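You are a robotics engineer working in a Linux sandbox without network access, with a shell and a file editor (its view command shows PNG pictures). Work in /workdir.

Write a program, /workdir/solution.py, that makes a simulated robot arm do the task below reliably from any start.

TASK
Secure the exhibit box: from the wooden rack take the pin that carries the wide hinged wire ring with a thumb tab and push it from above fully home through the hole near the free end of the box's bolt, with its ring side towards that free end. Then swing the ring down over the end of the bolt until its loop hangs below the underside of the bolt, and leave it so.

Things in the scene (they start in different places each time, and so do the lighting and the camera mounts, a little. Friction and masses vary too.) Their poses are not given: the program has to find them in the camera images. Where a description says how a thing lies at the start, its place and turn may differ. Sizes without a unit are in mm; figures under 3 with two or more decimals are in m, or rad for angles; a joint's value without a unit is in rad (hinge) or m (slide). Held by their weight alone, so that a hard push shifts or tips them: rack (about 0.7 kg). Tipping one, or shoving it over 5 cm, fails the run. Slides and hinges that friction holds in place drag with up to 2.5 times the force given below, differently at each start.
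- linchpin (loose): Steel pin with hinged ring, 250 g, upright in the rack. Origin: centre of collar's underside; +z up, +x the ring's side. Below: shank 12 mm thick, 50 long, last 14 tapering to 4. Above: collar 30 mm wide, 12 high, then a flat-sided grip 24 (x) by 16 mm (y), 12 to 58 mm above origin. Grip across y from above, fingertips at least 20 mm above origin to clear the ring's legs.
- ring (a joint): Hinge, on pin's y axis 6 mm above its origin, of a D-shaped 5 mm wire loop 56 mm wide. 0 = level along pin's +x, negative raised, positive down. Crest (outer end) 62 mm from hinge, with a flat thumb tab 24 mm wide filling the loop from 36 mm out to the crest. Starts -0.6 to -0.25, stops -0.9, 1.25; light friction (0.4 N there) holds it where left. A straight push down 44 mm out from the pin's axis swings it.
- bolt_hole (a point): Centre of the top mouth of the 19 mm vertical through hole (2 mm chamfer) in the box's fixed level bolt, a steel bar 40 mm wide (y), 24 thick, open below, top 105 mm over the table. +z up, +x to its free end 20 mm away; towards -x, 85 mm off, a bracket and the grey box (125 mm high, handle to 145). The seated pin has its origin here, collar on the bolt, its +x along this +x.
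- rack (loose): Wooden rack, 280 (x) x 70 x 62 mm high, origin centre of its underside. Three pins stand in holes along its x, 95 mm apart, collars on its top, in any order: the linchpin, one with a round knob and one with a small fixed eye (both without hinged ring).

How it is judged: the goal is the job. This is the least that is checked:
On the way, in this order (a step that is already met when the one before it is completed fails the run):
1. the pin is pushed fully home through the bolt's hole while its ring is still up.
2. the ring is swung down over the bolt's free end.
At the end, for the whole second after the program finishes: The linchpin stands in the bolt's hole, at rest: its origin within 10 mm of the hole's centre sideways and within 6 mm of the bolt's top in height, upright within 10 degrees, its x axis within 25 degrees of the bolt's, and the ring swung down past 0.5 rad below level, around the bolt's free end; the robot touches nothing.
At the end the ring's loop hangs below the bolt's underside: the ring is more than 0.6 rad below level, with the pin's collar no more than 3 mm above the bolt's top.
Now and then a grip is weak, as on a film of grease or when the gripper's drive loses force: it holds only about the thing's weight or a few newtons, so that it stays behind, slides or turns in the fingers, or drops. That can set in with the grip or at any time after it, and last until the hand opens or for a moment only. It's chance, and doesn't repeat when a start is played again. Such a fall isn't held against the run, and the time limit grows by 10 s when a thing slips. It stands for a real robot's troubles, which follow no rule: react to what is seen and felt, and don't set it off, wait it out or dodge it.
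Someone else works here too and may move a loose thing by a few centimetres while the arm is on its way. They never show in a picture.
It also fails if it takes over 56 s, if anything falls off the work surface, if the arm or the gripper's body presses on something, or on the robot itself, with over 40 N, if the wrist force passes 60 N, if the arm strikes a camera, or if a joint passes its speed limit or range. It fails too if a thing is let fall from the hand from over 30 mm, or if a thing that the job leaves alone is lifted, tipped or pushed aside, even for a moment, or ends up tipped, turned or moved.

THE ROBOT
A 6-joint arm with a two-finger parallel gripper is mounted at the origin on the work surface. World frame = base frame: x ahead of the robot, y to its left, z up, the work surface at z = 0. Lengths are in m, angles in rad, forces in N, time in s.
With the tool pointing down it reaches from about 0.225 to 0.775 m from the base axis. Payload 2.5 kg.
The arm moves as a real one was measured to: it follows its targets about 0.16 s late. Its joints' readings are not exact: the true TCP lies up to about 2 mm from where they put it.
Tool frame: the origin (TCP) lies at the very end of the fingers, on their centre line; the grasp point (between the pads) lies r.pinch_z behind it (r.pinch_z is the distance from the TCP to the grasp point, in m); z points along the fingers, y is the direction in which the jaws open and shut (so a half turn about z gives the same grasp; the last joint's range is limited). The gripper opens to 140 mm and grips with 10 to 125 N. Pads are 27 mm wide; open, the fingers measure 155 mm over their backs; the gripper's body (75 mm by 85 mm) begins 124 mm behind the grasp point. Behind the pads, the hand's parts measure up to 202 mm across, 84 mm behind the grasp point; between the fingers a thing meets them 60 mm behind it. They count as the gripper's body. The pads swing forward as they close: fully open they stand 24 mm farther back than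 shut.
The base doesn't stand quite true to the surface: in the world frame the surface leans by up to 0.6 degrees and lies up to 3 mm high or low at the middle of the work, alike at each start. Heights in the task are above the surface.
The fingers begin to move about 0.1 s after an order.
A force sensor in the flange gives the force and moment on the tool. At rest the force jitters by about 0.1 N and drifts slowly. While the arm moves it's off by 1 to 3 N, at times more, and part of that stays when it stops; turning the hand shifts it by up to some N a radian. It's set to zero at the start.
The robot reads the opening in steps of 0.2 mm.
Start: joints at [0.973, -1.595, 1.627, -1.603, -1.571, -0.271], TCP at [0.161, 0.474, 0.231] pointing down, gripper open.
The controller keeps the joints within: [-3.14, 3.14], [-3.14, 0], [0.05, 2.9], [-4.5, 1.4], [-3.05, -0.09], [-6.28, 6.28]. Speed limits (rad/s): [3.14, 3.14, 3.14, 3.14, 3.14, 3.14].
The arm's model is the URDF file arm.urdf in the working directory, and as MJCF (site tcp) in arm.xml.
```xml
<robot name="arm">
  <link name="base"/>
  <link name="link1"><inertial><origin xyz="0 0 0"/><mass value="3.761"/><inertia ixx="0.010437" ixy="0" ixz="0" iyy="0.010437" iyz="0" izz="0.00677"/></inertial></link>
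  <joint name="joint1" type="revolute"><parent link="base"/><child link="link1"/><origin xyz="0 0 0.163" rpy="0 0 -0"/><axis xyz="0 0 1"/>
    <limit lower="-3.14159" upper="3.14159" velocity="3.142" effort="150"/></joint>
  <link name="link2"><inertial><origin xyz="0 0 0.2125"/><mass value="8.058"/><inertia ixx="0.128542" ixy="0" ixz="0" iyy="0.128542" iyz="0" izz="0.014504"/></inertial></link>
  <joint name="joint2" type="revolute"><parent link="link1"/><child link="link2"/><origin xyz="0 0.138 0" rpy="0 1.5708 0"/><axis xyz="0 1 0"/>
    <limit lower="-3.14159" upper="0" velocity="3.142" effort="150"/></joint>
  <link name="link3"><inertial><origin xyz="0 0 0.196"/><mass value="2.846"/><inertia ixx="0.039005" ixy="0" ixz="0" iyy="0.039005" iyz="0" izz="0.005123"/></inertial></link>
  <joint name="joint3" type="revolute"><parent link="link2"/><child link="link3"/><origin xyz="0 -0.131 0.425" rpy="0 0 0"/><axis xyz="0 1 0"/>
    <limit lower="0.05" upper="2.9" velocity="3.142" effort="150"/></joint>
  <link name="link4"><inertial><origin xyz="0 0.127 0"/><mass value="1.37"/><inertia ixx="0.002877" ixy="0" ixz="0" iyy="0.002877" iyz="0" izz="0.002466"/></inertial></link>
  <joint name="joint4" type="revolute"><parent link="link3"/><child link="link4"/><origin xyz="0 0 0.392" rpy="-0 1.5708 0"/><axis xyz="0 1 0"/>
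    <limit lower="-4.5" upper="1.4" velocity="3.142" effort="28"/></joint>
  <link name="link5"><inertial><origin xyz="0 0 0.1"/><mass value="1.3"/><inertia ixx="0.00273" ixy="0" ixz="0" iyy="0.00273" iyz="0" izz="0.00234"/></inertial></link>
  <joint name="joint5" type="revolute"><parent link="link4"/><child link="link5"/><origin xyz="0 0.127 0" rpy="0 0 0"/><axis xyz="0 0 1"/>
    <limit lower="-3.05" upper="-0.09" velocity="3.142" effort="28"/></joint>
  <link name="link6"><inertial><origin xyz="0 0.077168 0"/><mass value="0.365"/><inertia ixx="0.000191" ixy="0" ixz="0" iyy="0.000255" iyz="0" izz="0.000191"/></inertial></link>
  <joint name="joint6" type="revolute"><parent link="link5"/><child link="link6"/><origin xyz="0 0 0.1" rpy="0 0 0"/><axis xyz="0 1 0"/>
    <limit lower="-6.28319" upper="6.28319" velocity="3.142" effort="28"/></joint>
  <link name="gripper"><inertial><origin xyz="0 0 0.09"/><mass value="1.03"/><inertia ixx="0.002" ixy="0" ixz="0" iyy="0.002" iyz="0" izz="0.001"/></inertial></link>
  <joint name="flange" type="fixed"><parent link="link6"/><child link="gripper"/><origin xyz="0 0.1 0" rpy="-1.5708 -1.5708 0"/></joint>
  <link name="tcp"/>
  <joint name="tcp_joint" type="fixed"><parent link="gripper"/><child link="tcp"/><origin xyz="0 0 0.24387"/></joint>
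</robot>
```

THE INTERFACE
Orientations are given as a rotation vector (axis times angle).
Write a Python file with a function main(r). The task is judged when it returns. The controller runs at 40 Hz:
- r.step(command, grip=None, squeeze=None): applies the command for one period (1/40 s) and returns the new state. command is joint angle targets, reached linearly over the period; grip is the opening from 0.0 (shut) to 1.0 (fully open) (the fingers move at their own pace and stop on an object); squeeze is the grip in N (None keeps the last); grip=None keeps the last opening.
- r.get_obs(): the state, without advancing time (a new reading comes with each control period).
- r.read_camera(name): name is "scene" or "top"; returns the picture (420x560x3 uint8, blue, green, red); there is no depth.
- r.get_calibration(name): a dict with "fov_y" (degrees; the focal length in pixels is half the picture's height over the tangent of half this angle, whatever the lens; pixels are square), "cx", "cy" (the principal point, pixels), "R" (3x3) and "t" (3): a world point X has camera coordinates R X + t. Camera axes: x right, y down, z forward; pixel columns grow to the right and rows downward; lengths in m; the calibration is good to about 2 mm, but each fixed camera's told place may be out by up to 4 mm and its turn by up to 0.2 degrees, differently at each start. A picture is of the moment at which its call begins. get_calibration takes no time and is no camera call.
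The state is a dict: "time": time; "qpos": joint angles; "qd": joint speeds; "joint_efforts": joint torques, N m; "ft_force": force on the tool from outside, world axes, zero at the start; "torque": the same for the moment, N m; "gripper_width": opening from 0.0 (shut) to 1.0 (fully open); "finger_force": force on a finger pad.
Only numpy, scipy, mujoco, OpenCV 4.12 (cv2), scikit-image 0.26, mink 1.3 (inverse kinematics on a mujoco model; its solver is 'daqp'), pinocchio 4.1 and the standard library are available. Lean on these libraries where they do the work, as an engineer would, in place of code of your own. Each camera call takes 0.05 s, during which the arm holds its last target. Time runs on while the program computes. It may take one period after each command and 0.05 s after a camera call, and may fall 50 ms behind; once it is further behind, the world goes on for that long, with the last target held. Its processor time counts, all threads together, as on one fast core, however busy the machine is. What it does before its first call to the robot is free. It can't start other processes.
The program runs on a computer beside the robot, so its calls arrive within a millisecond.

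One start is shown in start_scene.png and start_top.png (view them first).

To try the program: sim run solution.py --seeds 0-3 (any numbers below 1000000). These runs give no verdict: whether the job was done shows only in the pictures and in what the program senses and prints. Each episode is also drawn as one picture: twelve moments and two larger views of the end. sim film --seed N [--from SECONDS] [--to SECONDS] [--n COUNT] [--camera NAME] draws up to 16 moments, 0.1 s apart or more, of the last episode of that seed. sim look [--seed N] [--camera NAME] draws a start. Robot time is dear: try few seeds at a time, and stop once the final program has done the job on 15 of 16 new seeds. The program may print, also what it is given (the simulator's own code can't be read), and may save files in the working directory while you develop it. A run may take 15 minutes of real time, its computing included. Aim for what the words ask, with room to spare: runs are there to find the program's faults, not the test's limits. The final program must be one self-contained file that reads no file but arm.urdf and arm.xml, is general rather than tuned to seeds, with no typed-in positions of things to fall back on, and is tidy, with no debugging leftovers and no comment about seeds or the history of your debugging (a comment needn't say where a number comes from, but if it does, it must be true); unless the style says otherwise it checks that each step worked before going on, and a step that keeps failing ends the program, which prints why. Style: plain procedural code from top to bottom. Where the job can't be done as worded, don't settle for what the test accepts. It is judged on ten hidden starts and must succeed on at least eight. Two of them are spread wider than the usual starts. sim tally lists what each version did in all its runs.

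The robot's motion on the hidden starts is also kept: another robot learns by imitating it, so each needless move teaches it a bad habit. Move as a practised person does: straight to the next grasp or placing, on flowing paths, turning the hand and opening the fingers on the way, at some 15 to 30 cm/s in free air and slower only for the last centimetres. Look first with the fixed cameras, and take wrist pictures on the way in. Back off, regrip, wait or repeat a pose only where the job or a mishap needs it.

View /workdir/start_scene.png

View /workdir/start_top.png

```bash
cd /workdir; ls -la; cat arm.xml; sim --help; nproc
```

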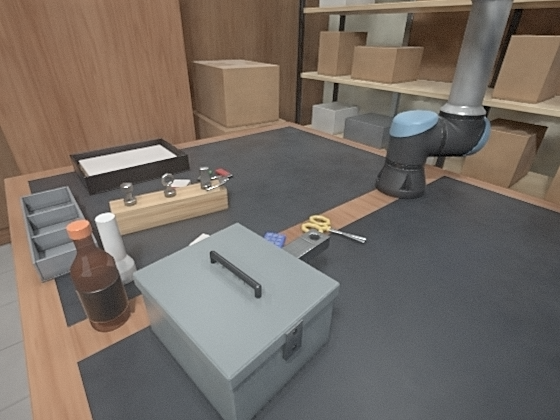

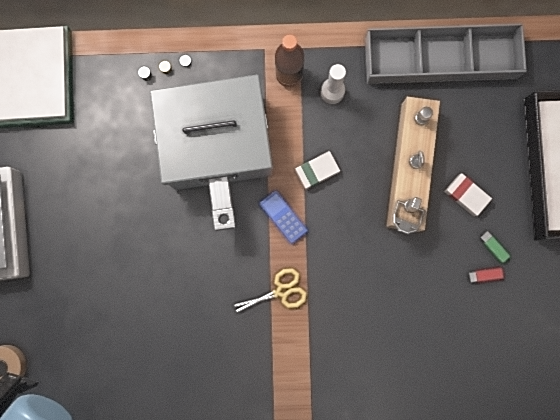

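```text
total 684
drwxr-xr-x  3 agent agent   4096 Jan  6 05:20 .
drwxr-xr-x 23 root  root    4096 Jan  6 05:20 ..
-rw-r--r--  1 agent agent   2854 Jan  1  1970 arm.urdf
-rw-r--r--  1 agent agent   1910 Jan  1  1970 arm.xml
drwxr-xr-x  2 agent agent   4096 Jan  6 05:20 pics
-rw-r--r--  1 agent agent 336816 Jan  1  1970 start_scene.png
-rw-r--r--  1 agent agent 338975 Jan  1  1970 start_top.png
<mujoco model="arm">
  <compiler angle="radian" eulerseq="XYZ"/>
  <worldbody>
    <body name="link1" pos="0 0 0.163" euler="0 0 -0">
      <joint name="joint1" axis="0 0 1" range="-3.14159 3.14159" armature="2.92"/>
      <inertial pos="0 0 0" mass="3.761" fullinertia="0.010437 0.010437 0.00677 0 0 0"/>
      <body name="link2" pos="0 0.138 0" euler="0 1.5708 0">
        <joint name="joint2" axis="0 1 0" range="-3.14159 0" armature="2.93"/>
        <inertial pos="0 0 0.2125" mass="8.058" fullinertia="0.128542 0.128542 0.014504 0 0 0"/>
        <body name="link3" pos="0 -0.131 0.425" euler="0 0 0">
          <joint name="joint3" axis="0 1 0" range="0.05 2.9" armature="2.59"/>
          <inertial pos="0 0 0.196" mass="2.846" fullinertia="0.039005 0.039005 0.005123 0 0 0"/>
          <body name="link4" pos="0 0 0.392" euler="-0 1.5708 0">
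            <joint name="joint4" axis="0 1 0" range="-4.5 1.4" armature="0.304"/>
            <inertial pos="0 0.127 0" mass="1.37" fullinertia="0.002877 0.002877 0.002466 0 0 0"/>
            <body name="link5" pos="0 0.127 0" euler="0 0 0">
              <joint name="joint5" axis="0 0 1" range="-3.05 -0.09" armature="0.299"/>
              <inertial pos="0 0 0.1" mass="1.3" fullinertia="0.00273 0.00273 0.00234 0 0 0"/>
              <body name="link6" pos="0 0 0.1" euler="0 0 0">
                <joint name="joint6" axis="0 1 0" range="-6.28319 6.28319" armature="0.292"/>
                <inertial pos="0 0.077168 0" mass="0.365" fullinertia="0.000191 0.000255 0.000191 0 0 0"/>
                <body name="gripper" pos="0 0.1 0" euler="-1.5708 -1.5708 0">
                  <inertial pos="0 0 0.090" mass="1.03" diaginertia="0.002 0.002 0.001"/>
                  <site name="tcp" pos="0 0 0.24387"/>
                </body>
              </body>
            </body>
          </body>
        </body>
      </body>
    </body>
  </worldbody>
</mujoco>usage: sim [-h] {run,look,film,tally} ...

positional arguments:
  {run,look,film,tally}

options:
  -h, --help            show this help message and exit
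4
```

```bash
cd /workdir; sim run -h; sim look -h; sim film -h; ls pics; cat > cap.py <<'E'
import numpy as np, cv2, pickle, time, os
def main(r):
    d={}
    for n in ('top','scene'):
        d[n]=[r.read_camera(n) for i in range(3)]
        d[n+'_cal']=r.get_calibration(n)
    d['obs']=r.get_obs()
    print(d['top_cal'],d['scene_cal'],d['obs'],r.pinch_z, [a for a in dir(r) if a[0]!='_'])
    os.makedirs('cap',exist_ok=True)
    pickle.dump(d,open('cap/%d.pkl'%(time.time()*1000),'wb'))
E
time sim look --seed 1 --camera top; ls pics
```

```text
usage: sim run [-h] [--seeds SEEDS] [--film] program

positional arguments:
  program

options:
  -h, --help     show this help message and exit
  --seeds SEEDS
  --film
usage: sim look [-h] [--seed SEED] [--camera CAMERA]

options:
  -h, --help       show this help message and exit
  --seed SEED
  --camera CAMERA
usage: sim film [-h] [--seed SEED] [--from START] [--to STOP] [--n N]
                [--camera CAMERA]

options:
  -h, --help       show this help message and exit
  --seed SEED
  --from START
  --to STOP
  --n N
  --camera CAMERA
picture: /workdir/pics/look_1.png
look_1.png

real	0m2.303s
user	0m0.037s
sys	0m0.000s
```

```bash
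cd /workdir; time sim run cap.py --seeds 0-7; ls pics cap; sim tally
```

View /workdir/pics/look_1.png

```text
seed 0: ran (1.6 s)
  peaks (forces smoothed over 0.04 s; joint_speed as a share of its limit): {'wrist_N': 0.03, 'joint_speed': 0.0}
  printed:
    {'fov_y': 40.91057166591293, 'cx': 277.2877358394771, 'cy': 211.57734670359014, 'R': array([[-0.00594443, -0.99997293,  0.00433589],
           [-0.9932797 ,  0.00540334, -0.11561249],
           [ 0.11558593, -0.00499401, -0.99328493]]), 't': array([-0.00714314,  0.54295164,  1.16907783])} {'fov_y': 68.00041753442329, 'cx': 277.10367210838155, 'cy': 209.19787535568972, 'R': array([[-8.19085829e-01,  5.73670648e-01, -6.25792633e-04],
           [ 3.28232381e-01,  4.67754338e-01, -8.20651804e-01],
           [-4.70491135e-01, -6.72389669e-01, -5.71428232e-01]]), 't': array([ 0.42680474, -0.1076287 ,  0.97145589])} {'time': 0.3, 'qpos': array([ 0.972696, -1.5945  ,  1.6272  , -1.6035  , -1.5708  , -0.271296]), 'qd': array([-0.00113053,  0.00157042,  0.0008855 , -0.0026448 , -0.00105381,
            0.00138716]), 'joint_efforts': array([ 2.23338587e-01, -2.26541588e+01, -2.36582517e+01, -2.70617692e+00,
            1.50049800e-02,  9.41448477e-03]), 'ft_force': array([-0.14164015,  0.0327404 , -0.13625216]), 'torque': array([ 0.02099292, -0.00398387, -0.0005209 ]), 'finger_force': 0.0, 'gripper_width': 1.0003499999999999} 0.0188 ['MotionError', 'get_calibration', 'get_obs', 'pinch_z', 'read_camera', 'step']
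seed 1: ran (1.6 s)
  peaks (forces smoothed over 0.04 s; joint_speed as a share of its limit): {'wrist_N': 0.03, 'joint_speed': 0.0}
  printed:
    {'fov_y': 40.91057166591293, 'cx': 277.2877358394771, 'cy': 211.57734670359014, 'R': array([[-2.01288137e-02, -9.99797352e-01,  2.91304252e-04],
           [-9.91985144e-01,  1.99351773e-02, -1.24772041e-01],
           [ 1.24740949e-01, -2.80048265e-03, -9.92185392e-01]]), 't': array([0.01309404, 0.54122675, 1.18829786])} {'fov_y': 68.00041753442329, 'cx': 277.10367210838155, 'cy': 209.19787535568972, 'R': array([[-0.79541015,  0.60606969, -0.00149021],
           [ 0.33647336,  0.43954227, -0.83281947],
           [-0.50409162, -0.66293448, -0.55354269]]), 't': array([ 0.40749965, -0.11729253,  0.95338848])} {'time': 0.3, 'qpos': array([ 0.972696, -1.5945  ,  1.6272  , -1.6035  , -1.5708  , -0.271296]), 'qd': array([ 0.00089762, -0.00037623, -0.00091606,  0.00038293, -0.00029665,
            0.0001405 ]), 'joint_efforts': array([  0.23847676, -22.5914156 , -23.74345602,  -2.64193492,
            -0.0266727 ,   0.05563053]), 'ft_force': array([-0.20248176, -0.16459989, -0.02230027]), 'torque': array([ 0.00973707, -0.00368268,  0.0016353 ]), 'finger_force': 0.0, 'gripper_width': 1.0003499999999999} 0.0188 ['MotionError', 'get_calibration', 'get_obs', 'pinch_z', 'read_camera', 'step']
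seed 2: ran (1.6 s)
  peaks (forces smoothed over 0.04 s; joint_speed as a share of its limit): {'wrist_N': 0.03, 'joint_speed': 0.0}
  printed:
    {'fov_y': 40.91057166591293, 'cx': 277.2877358394771, 'cy': 211.57734670359014, 'R': array([[ 0.01464781, -0.99946496,  0.02924438],
           [-0.99273564, -0.01802989, -0.1189574 ],
           [ 0.11942103, -0.02728947, -0.99246859]]), 't': array([-0.01884761,  0.54475915,  1.19328084])} {'fov_y': 68.00041753442329, 'cx': 277.10367210838155, 'cy': 209.19787535568972, 'R': array([[-0.8142309 ,  0.57973894, -0.03050901],
           [ 0.33923963,  0.43249233, -0.83538426],
           [-0.47110987, -0.69054554, -0.54881905]]), 't': array([ 0.44722259, -0.11270492,  0.97566617])} {'time': 0.3, 'qpos': array([ 0.972696, -1.5945  ,  1.6272  , -1.6035  , -1.5708  , -0.271308]), 'qd': array([-0.00043674, -0.00032735,  0.00022749,  0.00029914,  0.00078211,
            0.00025602]), 'joint_efforts': array([ 2.20330580e-01, -2.26209449e+01, -2.37275873e+01, -2.64414357e+00,
            4.30045196e-03, -1.19986064e-02]), 'ft_force': array([ 0.16610382, -0.18798528, -0.00303657]), 'torque': array([0.00253639, 0.01752412, 0.00169547]), 'finger_force': 0.0, 'gripper_width': 1.0003499999999999} 0.0188 ['MotionError', 'get_calibration', 'get_obs', 'pinch_z', 'read_camera', 'step']
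seed 3: ran (1.6 s)
  peaks (forces smoothed over 0.04 s; joint_speed as a share of its limit): {'wrist_N': 0.03, 'joint_speed': 0.0}
  printed:
    {'fov_y': 40.91057166591293, 'cx': 277.2877358394771, 'cy': 211.57734670359014, 'R': array([[ 0.02334881, -0.99970343, -0.00692001],
           [-0.99566286, -0.02262979, -0.09024055],
           [ 0.09005719,  0.00899701, -0.99589596]]), 't': array([0.00566895, 0.52309233, 1.2088392 ])} {'fov_y': 68.00041753442329, 'cx': 277.10367210838155, 'cy': 209.19787535568972, 'R': array([[-0.80847947,  0.58835577, -0.01408683],
           [ 0.33959305,  0.44682983, -0.82765915],
           [-0.48066362, -0.67392922, -0.56105427]]), 't': array([ 0.43900623, -0.1146223 ,  0.97102024])} {'time': 0.3, 'qpos': array([ 0.972696, -1.5945  ,  1.6272  , -1.6035  , -1.5708  , -0.271296]), 'qd': array([ 0.00115998,  0.00341668,  0.00060127,  0.00106801, -0.00207137,
           -0.00131152]), 'joint_efforts': array([ 1.41232926e-01, -2.27010708e+01, -2.37289738e+01, -2.66156257e+00,
           -7.08822261e-03, -1.31205548e-01]), 'ft_force': array([-0.01667555,  0.08190605, -0.11892348]), 'torque': array([0.01083637, 0.01036696, 0.01288796]), 'finger_force': 0.0, 'gripper_width': 1.0003499999999999} 0.0188 ['MotionError', 'get_calibration', 'get_obs', 'pinch_z', 'read_camera', 'step']
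seed 4: ran (1.6 s)
  peaks (forces smoothed over 0.04 s; joint_speed as a share of its limit): {'wrist_N': 0.03, 'joint_speed': 0.0}
  printed:
    {'fov_y': 40.91057166591293, 'cx': 277.2877358394771, 'cy': 211.57734670359014, 'R': array([[ 0.01340886, -0.99984012, -0.01182972],
           [-0.99172742, -0.01178775, -0.12781927],
           [ 0.12765939,  0.01344577, -0.99172692]]), 't': array([0.00240172, 0.54610937, 1.19085478])} {'fov_y': 68.00041753442329, 'cx': 277.10367210838155, 'cy': 209.19787535568972, 'R': array([[-0.79040358,  0.61240944, -0.01472598],
           [ 0.34044606,  0.41915651, -0.84166757],
           [-0.50927268, -0.67027046, -0.53979519]]), 't': array([ 0.39548343, -0.10841197,  0.99924483])} {'time': 0.3, 'qpos': array([ 0.972696, -1.5945  ,  1.6272  , -1.6035  , -1.5708  , -0.271296]), 'qd': array([ 0.0012172 , -0.00135784,  0.00059384,  0.00245335, -0.0003837 ,
            0.0001419 ]), 'joint_efforts': array([ 2.44164940e-01, -2.26691378e+01, -2.36850360e+01, -2.63039942e+00,
           -7.73804234e-03, -3.71368987e-02]), 'ft_force': array([ 0.19189007, -0.28728663, -0.03391834]), 'torque': array([ 0.00941245, -0.01087507,  0.01064274]), 'finger_force': 0.0, 'gripper_width': 1.0003499999999999} 0.0188 ['MotionError', 'get_calibration', 'get_obs', 'pinch_z', 'read_camera', 'step']
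seed 5: ran (1.6 s)
  peaks (forces smoothed over 0.04 s; joint_speed as a share of its limit): {'wrist_N': 0.03, 'joint_speed': 0.0}
  printed:
    {'fov_y': 40.91057166591293, 'cx': 277.2877358394771, 'cy': 211.57734670359014, 'R': array([[-0.01496577, -0.99970133,  0.01932037],
           [-0.99377183,  0.01273753, -0.11070365],
           [ 0.11042449, -0.02085681, -0.99366565]]), 't': array([1.38606179e-04, 5.32239417e-01, 1.18652565e+00])} {'fov_y': 68.00041753442329, 'cx': 277.10367210838155, 'cy': 209.19787535568972, 'R': array([[-0.83380653,  0.55190702,  0.01285733],
           [ 0.29567279,  0.4661202 , -0.83385224],
           [-0.46620197, -0.69146988, -0.55183796]]), 't': array([ 0.4550745 , -0.07965271,  0.95337148])} {'time': 0.3, 'qpos': array([ 0.972696, -1.5945  ,  1.6272  , -1.6035  , -1.5708  , -0.271296]), 'qd': array([-0.00104717,  0.00049917,  0.00011082,  0.00026126, -0.00012778,
            0.00085719]), 'joint_efforts': array([ 2.16175736e-01, -2.26102499e+01, -2.36515171e+01, -2.54936445e+00,
            1.43157978e-02, -3.17566878e-02]), 'ft_force': array([ 0.13839231, -0.01498049, -0.07592269]), 'torque': array([ 0.00646438, -0.00457125, -0.00723897]), 'finger_force': 0.0, 'gripper_width': 1.0003499999999999} 0.0188 ['MotionError', 'get_calibration', 'get_obs', 'pinch_z', 'read_camera', 'step']
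seed 6: ran (1.6 s)
  peaks (forces smoothed over 0.04 s; joint_speed as a share of its limit): {'wrist_N': 0.03, 'joint_speed': 0.0}
  printed:
    {'fov_y': 40.91057166591293, 'cx': 277.2877358394771, 'cy': 211.57734670359014, 'R': array([[ 0.0119022 , -0.9999209 ,  0.00406669],
           [-0.99505606, -0.01224512, -0.09855706],
           [ 0.09859906, -0.00287354, -0.99512309]]), 't': array([-0.0184967 ,  0.54586917,  1.19111846])} {'fov_y': 68.00041753442329, 'cx': 277.10367210838155, 'cy': 209.19787535568972, 'R': array([[-0.80697911,  0.59054325, -0.00658675],
           [ 0.34059473,  0.45625439, -0.82208708],
           [-0.48247274, -0.66565051, -0.56932368]]), 't': array([ 0.41704399, -0.11497228,  0.96901046])} {'time': 0.3, 'qpos': array([ 0.972696, -1.5945  ,  1.6272  , -1.6035  , -1.5708  , -0.271296]), 'qd': array([-0.00313582,  0.00257597,  0.0007446 , -0.00057553, -0.00157243,
            0.00011133]), 'joint_efforts': array([ 2.51722882e-01, -2.27000691e+01, -2.36803665e+01, -2.66497834e+00,
           -5.98887876e-03,  3.63084564e-02]), 'ft_force': array([-0.39664642, -0.5614813 , -0.08159483]), 'torque': array([ 0.00609475, -0.00810181, -0.0036245 ]), 'finger_force': 0.0, 'gripper_width': 1.0003499999999999} 0.0188 ['MotionError', 'get_calibration', 'get_obs', 'pinch_z', 'read_camera', 'step']
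seed 7: ran (1.6 s)
  peaks (forces smoothed over 0.04 s; joint_speed as a share of its limit): {'wrist_N': 0.03, 'joint_speed': 0.0}
  printed:
    {'fov_y': 40.91057166591293, 'cx': 277.2877358394771, 'cy': 211.57734670359014, 'R': array([[ 0.02892033, -0.99952214, -0.01091313],
           [-0.99159453, -0.02731012, -0.12646912],
           [ 0.12611065,  0.01447893, -0.99191051]]), 't': array([-5.25772801e-04,  5.38588820e-01,  1.17140148e+00])} {'fov_y': 68.00041753442329, 'cx': 277.10367210838155, 'cy': 209.19787535568972, 'R': array([[-0.81899645,  0.57304672, -0.02936453],
           [ 0.32905786,  0.42713235, -0.84218696],
           [-0.47006993, -0.69941076, -0.5383854 ]]), 't': array([ 0.44613872, -0.10174648,  0.93218114])} {'time': 0.3, 'qpos': array([ 0.972696, -1.5945  ,  1.6272  , -1.6035  , -1.5708  , -0.271296]), 'qd': array([ 0.00080516,  0.00021626,  0.00017357, -0.00126746, -0.00102729,
            0.00137688]), 'joint_efforts': array([ 1.44179291e-01, -2.27764463e+01, -2.37218541e+01, -2.66310797e+00,
            1.97325529e-02,  2.73108283e-03]), 'ft_force': array([-0.09113542, -0.19353826,  0.02723901]), 'torque': array([-0.00700032,  0.01500249, -0.00736434]), 'finger_force': 0.0, 'gripper_width': 1.0003499999999999} 0.0188 ['MotionError', 'get_calibration', 'get_obs', 'pinch_z', 'read_camera', 'step']
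8 run
cap:
1799212900457.pkl
1799212901021.pkl
1799212901541.pkl
1799212901702.pkl
1799212906238.pkl
1799212906792.pkl
1799212907096.pkl
1799212907358.pkl

pics:
look_1.png
version 1, cap.py: 8 runs, on seeds 0-7; peak wrist force 0 N, highest fall 0 mm, largest shift of a thing to be left alone 0 mm
The program as it stands hasn't run.

real	0m11.895s
user	0m0.031s
sys	0m0.014s
```

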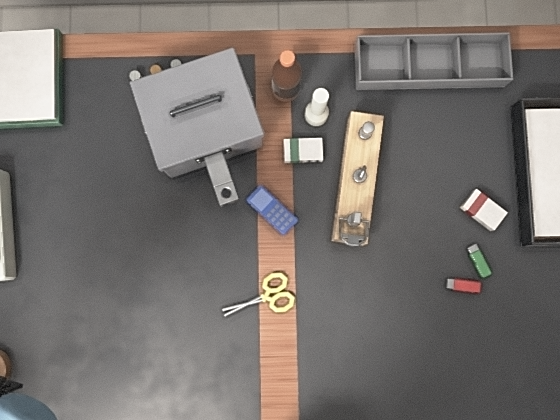

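```bash
cd /workdir; cat > mont.py <<'E'
import pickle,glob,cv2,numpy as np,os
T={0:-0.00714314,1:0.01309404,2:-0.01884761,3:0.00566895,4:0.00240172,5:1.38606179e-04,6:-0.0184967,7:-5.25772801e-04}
for f in glob.glob('cap/1799*.pkl'):
    d=pickle.load(open(f,'rb'))
    for s,v in T.items():
        if abs(d['top_cal']['t'][0]-v)<1e-7: os.rename(f,f'cap/s{s}.pkl')
D=[pickle.load(open(f'cap/s{s}.pkl','rb')) for s in range(8)]
for n in ('top','scene'):
    ims=[d[n][0] for d in D]+[cv2.imread(f'start_{n}.png')]
    cv2.imwrite(f'm_{n}.png',np.vstack([np.hstack(ims[i*3:i*3+3]) for i in range(3)]))
for d in D:
    print([(-d[n+'_cal']['R'].T@d[n+'_cal']['t']).round(3) for n in ('top','scene')], (d['top'][0].astype(float)-d['top'][1]).std())
E
python mont.py
```

View /workdir/m_top.png

View /workdir/m_scene.png

```text
[array([ 0.404, -0.004,  1.224]), array([0.842, 0.459, 0.467])] 4.201632896746234
[array([0.389, 0.006, 1.247]), array([0.844, 0.437, 0.431])] 4.066129545188345
[array([0.399, 0.024, 1.25 ]), array([0.862, 0.463, 0.455])] 4.166299918637598
[array([0.412, 0.007, 1.251]), array([0.861, 0.447, 0.456])] 4.288566851121517
[array([ 0.39 , -0.007,  1.251]), array([0.858, 0.473, 0.454])] 4.116786921679974
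[array([0.398, 0.018, 1.238]), array([0.847, 0.445, 0.454])] 4.214321155182434
[array([ 0.426, -0.008,  1.239]), array([0.843, 0.451, 0.46 ])] 4.17921191672136
[array([ 0.386, -0.003,  1.23 ]), array([0.837, 0.44 , 0.429])] 4.22133443242107
```

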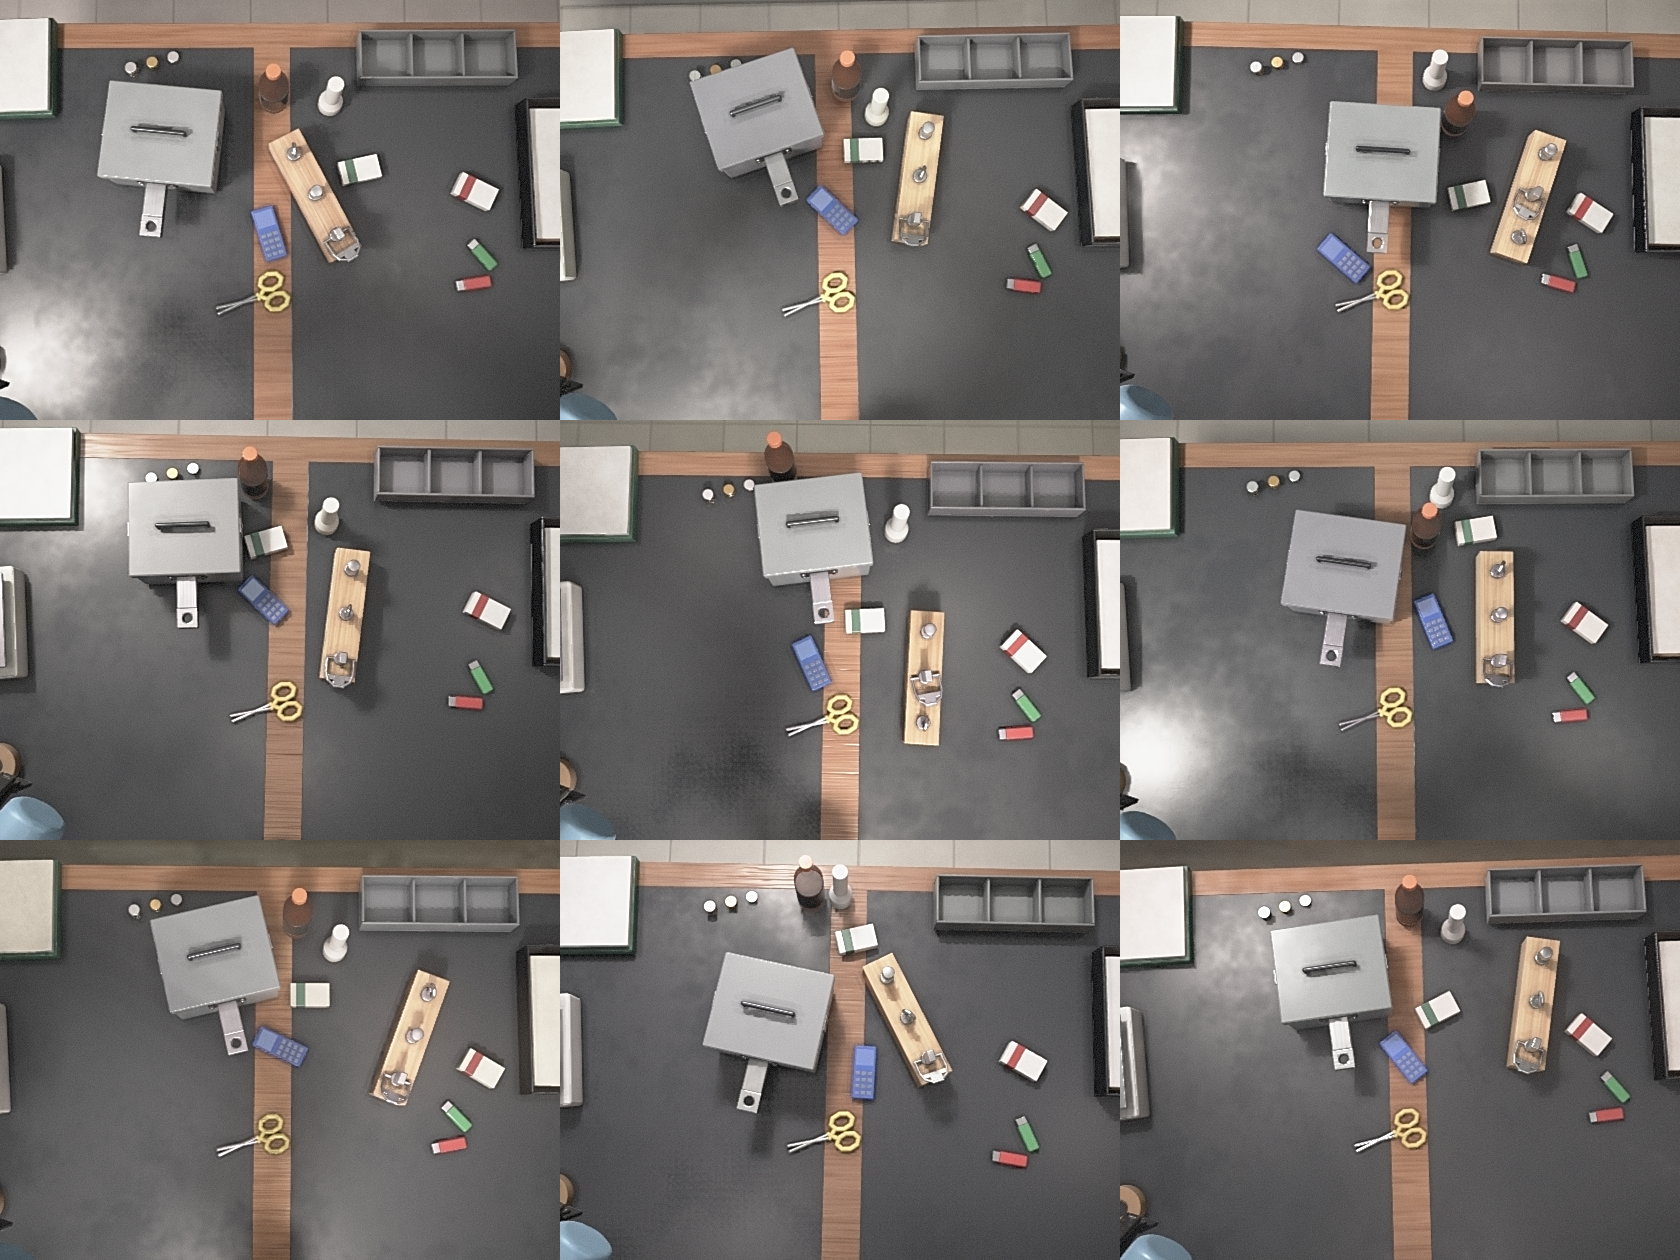

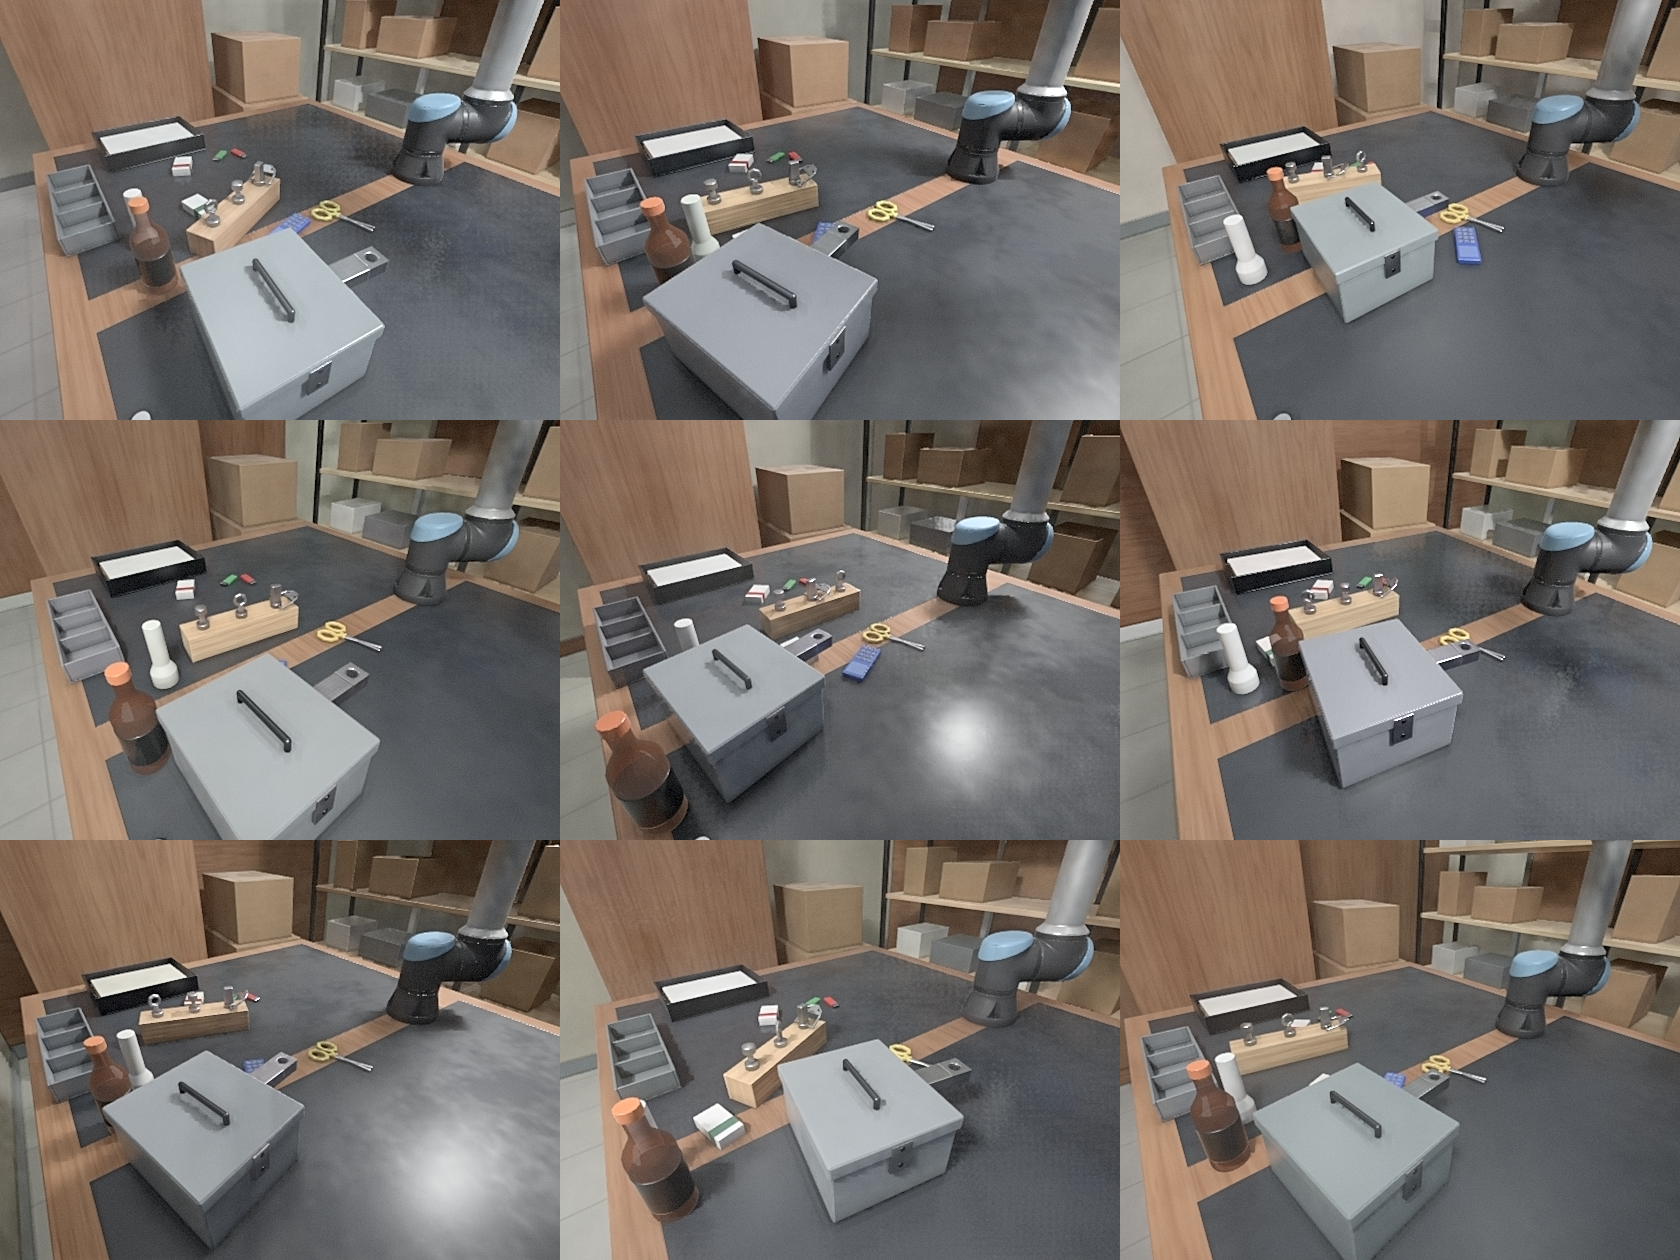

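```bash
cd /workdir; cat > vz.py <<'E'
import pickle,cv2,numpy as np
def load(s): return pickle.load(open(f'cap/s{s}.pkl','rb'))
def K(c):
    f=210/np.tan(np.radians(c['fov_y'])/2); return np.array([[f,0,c['cx']],[0,f,c['cy']],[0,0,1]])
def proj(c,X):
    p=(np.asarray(X)@c['R'].T+c['t'])@K(c).T; return p[...,:2]/p[...,2:]
def back(c,uv,z):
    o=-c['R'].T@c['t']; d=c['R'].T@np.linalg.inv(K(c))@np.array([*uv,1]); return o+d*(z-o[2])/d[2]
def crop(im,uv,h,s):
    M=np.array([[s,0,(h-uv[0])*s],[0,s,(h-uv[1])*s]],float)
    return cv2.warpAffine(im,M,(2*h*s,2*h*s),flags=cv2.INTER_CUBIC)
PIN=[(341,238),(353,221),(411,195),(340,241),(366,258),(379,243),(398,241),(371,220)]
HOLE=[(151,225),(226,193),(257,242),(187,197),(263,193),(211,236),(236,203),(188,260)]
if __name__=='__main__':
  for nm,P,z in (('pin',PIN,.1),('hole',HOLE,.105)):
    a=[];b=[]
    for s in range(8):
        d=load(s); X=back(d['top_cal'],P[s],z); print(X)
        a.append(crop(np.mean(d['top'],0).astype('uint8'),P[s],30,7))
        b.append(crop(np.mean(d['scene'],0).astype('uint8'),proj(d['scene_cal'],X),30,7))
    cv2.imwrite(f'z_{nm}.png',np.vstack([np.hstack(a[:4]),np.hstack(b[:4]),np.hstack(a[4:]),np.hstack(b[4:])]))
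E
python vz.py
```

View /workdir/z_pin.png

View /workdir/z_hole.png

```text
[ 0.48103682 -0.13699903  0.1       ]
[ 0.51050583 -0.15226153  0.1       ]
[ 0.57667325 -0.28566422  0.1       ]
[ 0.45852634 -0.11239391  0.1       ]
[ 0.4445483  -0.17343686  0.1       ]
[ 0.45758683 -0.21116882  0.1       ]
[ 0.48197151 -0.25676717  0.1       ]
[ 0.51811381 -0.17563755  0.1       ]
[0.5087808 0.2420539 0.105    ]
[0.57296871 0.10685518 0.105     ]
[0.47326704 0.03242152 0.105     ]
[0.54127541 0.20283814 0.105     ]
[0.57529403 0.03833486 0.105     ]
[0.47610739 0.1283702  0.105     ]
[0.55476382 0.07222197 0.105     ]
[0.42707927 0.18900087 0.105     ]
```

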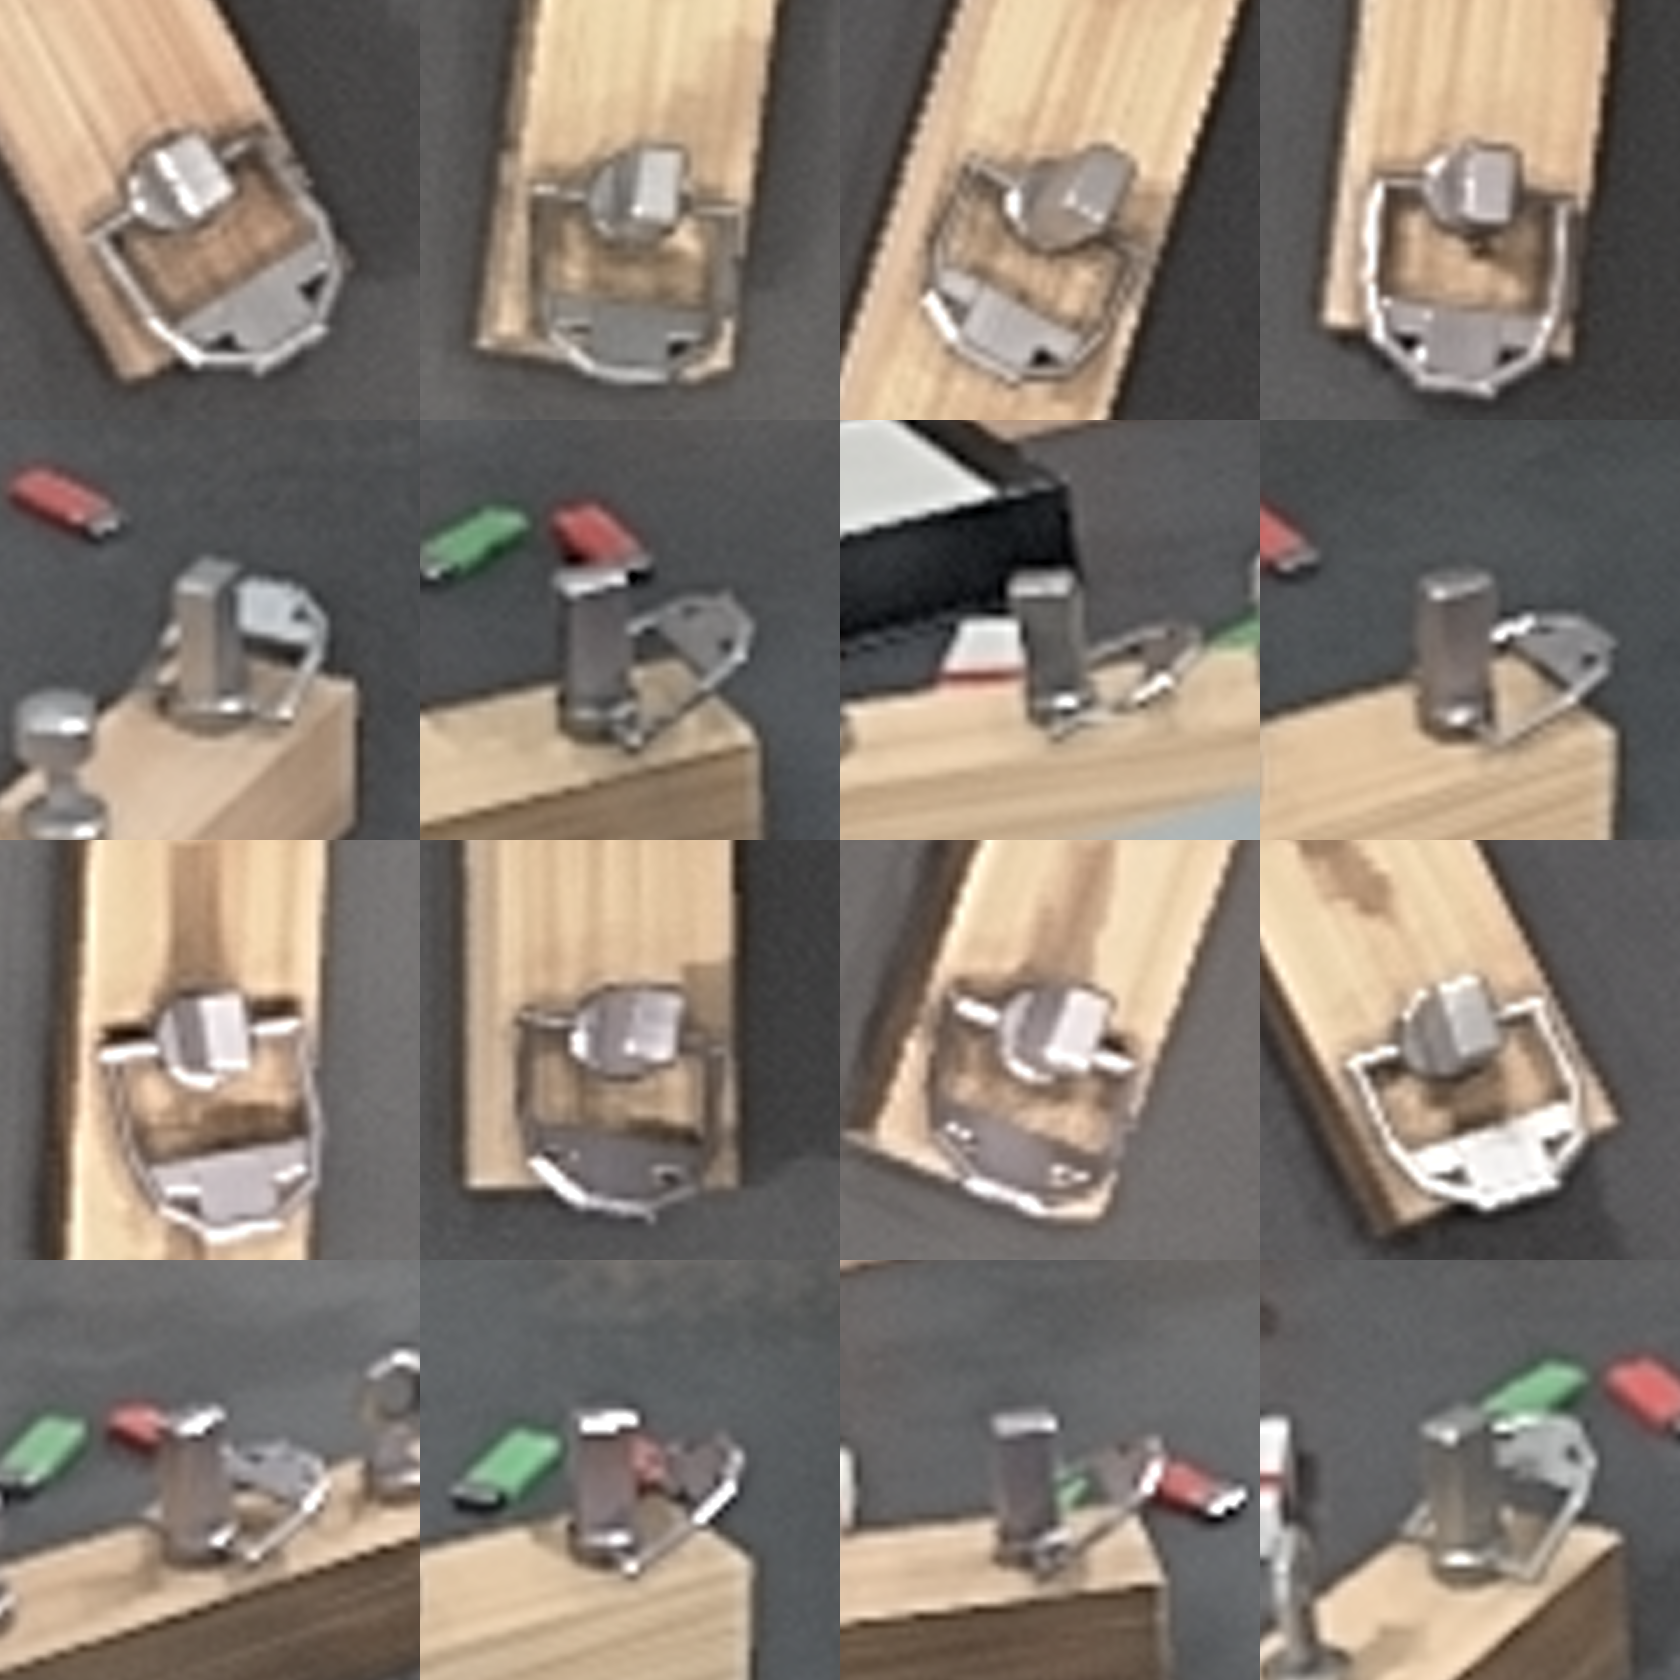

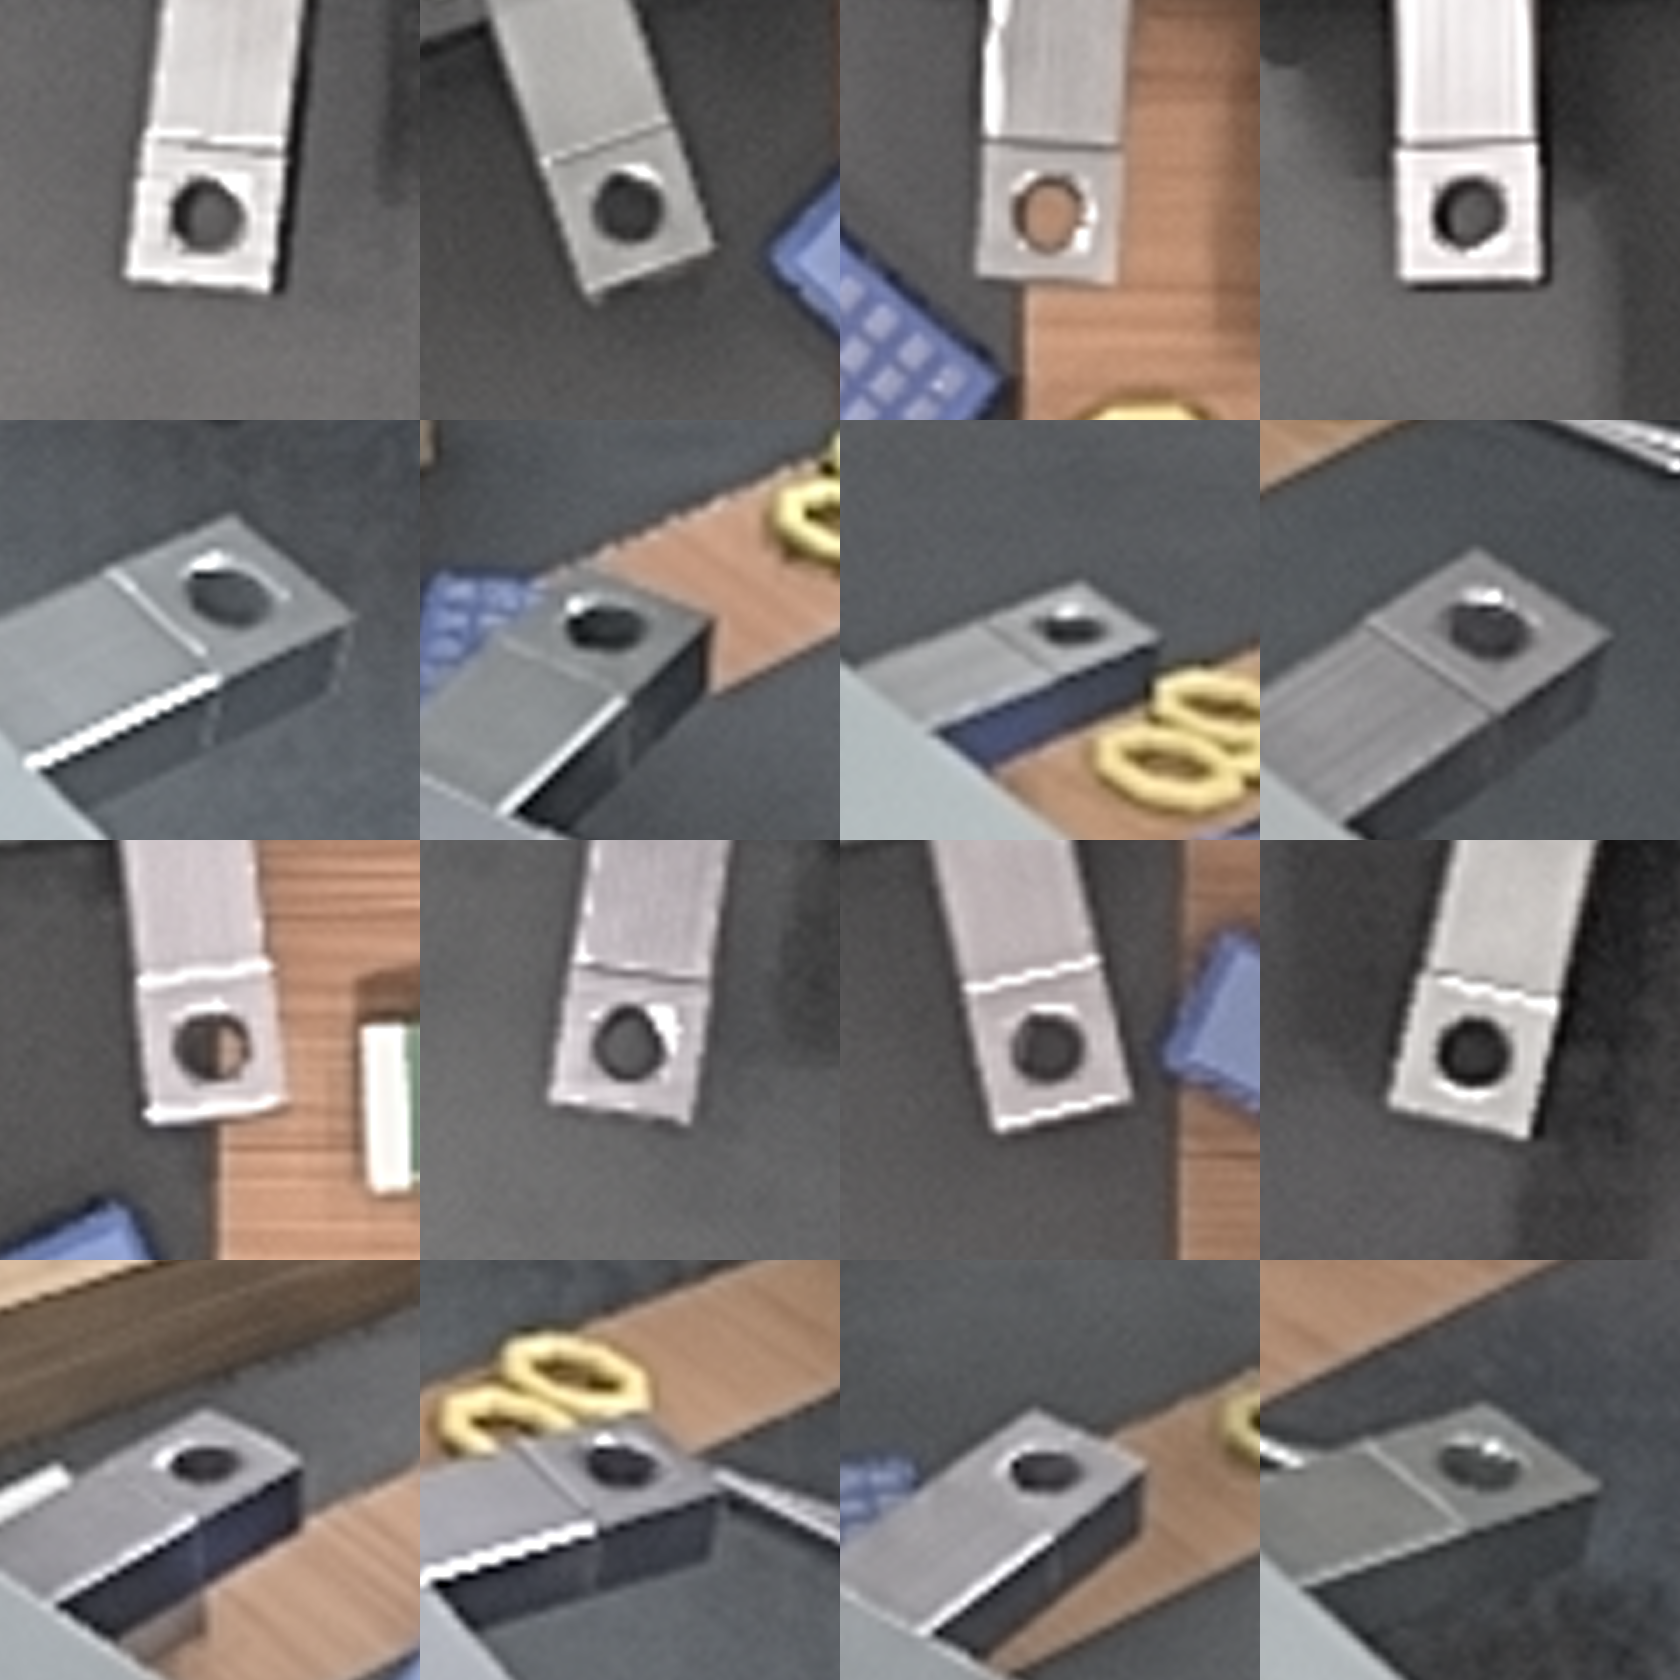

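```bash
cd /workdir; cat > chk.py <<'E'
from vz import *
def rect(im,c,z,cx,cy,h,res,yaw=0):
    g=np.arange(-h,h,res); u,v=np.meshgrid(g,g)
    X=np.stack([cx+u*np.cos(yaw)+v*np.sin(yaw),cy+u*np.sin(yaw)-v*np.cos(yaw),u*0+z],-1)
    p=proj(c,X).astype('f4'); return cv2.remap(im,p[...,0],p[...,1],cv2.INTER_CUBIC)
if __name__=='__main__':
    d=load(3); o=[]
    for n in ('top','scene'):
        o.append(rect(np.mean(d[n],0).astype('uint8'),d[n+'_cal'],0,.4,0,.6,.0014))
    cv2.imwrite('t.png',np.hstack(o))
    # straightness of the mat edge
    for s in (1,2,5):
        g=np.mean(load(s)['top'],0); w=g[...,2]-g[...,0]
        ys=[]
        for x in range(10,560,20):
            col=w[5:45,x-3:x+4].mean(1); dd=np.diff(col); k=dd[1:-1].argmax()+1
            ys.append((x,5+k+.5*(dd[k-1]-dd[k+1])/(dd[k-1]-2*dd[k]+dd[k+1])))
        ys=np.array(ys); print((ys[:,1]-np.polyval(np.polyfit(*ys.T,1),ys[:,0])).round(1))
E
python chk.py
```

View /workdir/t.png

```text
[-14.4 -17.6 -17.6   8.5   7.8   7.2   6.8   6.1   5.6   5.2   4.6   4.1
   3.6   3.    2.6   2.    1.4   1.    0.3  -0.   -0.6  -1.   -1.6  -2.4
  -2.8  -3.3  -4.   -4.4]
[  8.1 -15.3  16.8  -1.4  -1.5  -1.4  -1.4  -1.2  -1.2  -0.9  -0.9  -0.6
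  -0.6  -0.4  -0.4  -0.4  -0.3  -0.2  -0.2  -0.    0.    0.1   0.2   0.3
   0.4   0.6   0.9   0.9]
[ 4.9 -9.  -2.6  1.1  1.1  1.   0.8  0.7  0.7  0.8  0.5  0.6  0.4  0.4
  0.3  0.2  0.2  0.1  0.1 -0.1 -0.2 -0.1 -0.1 -0.3 -0.3 -0.4 -0.5 -0.5]
```

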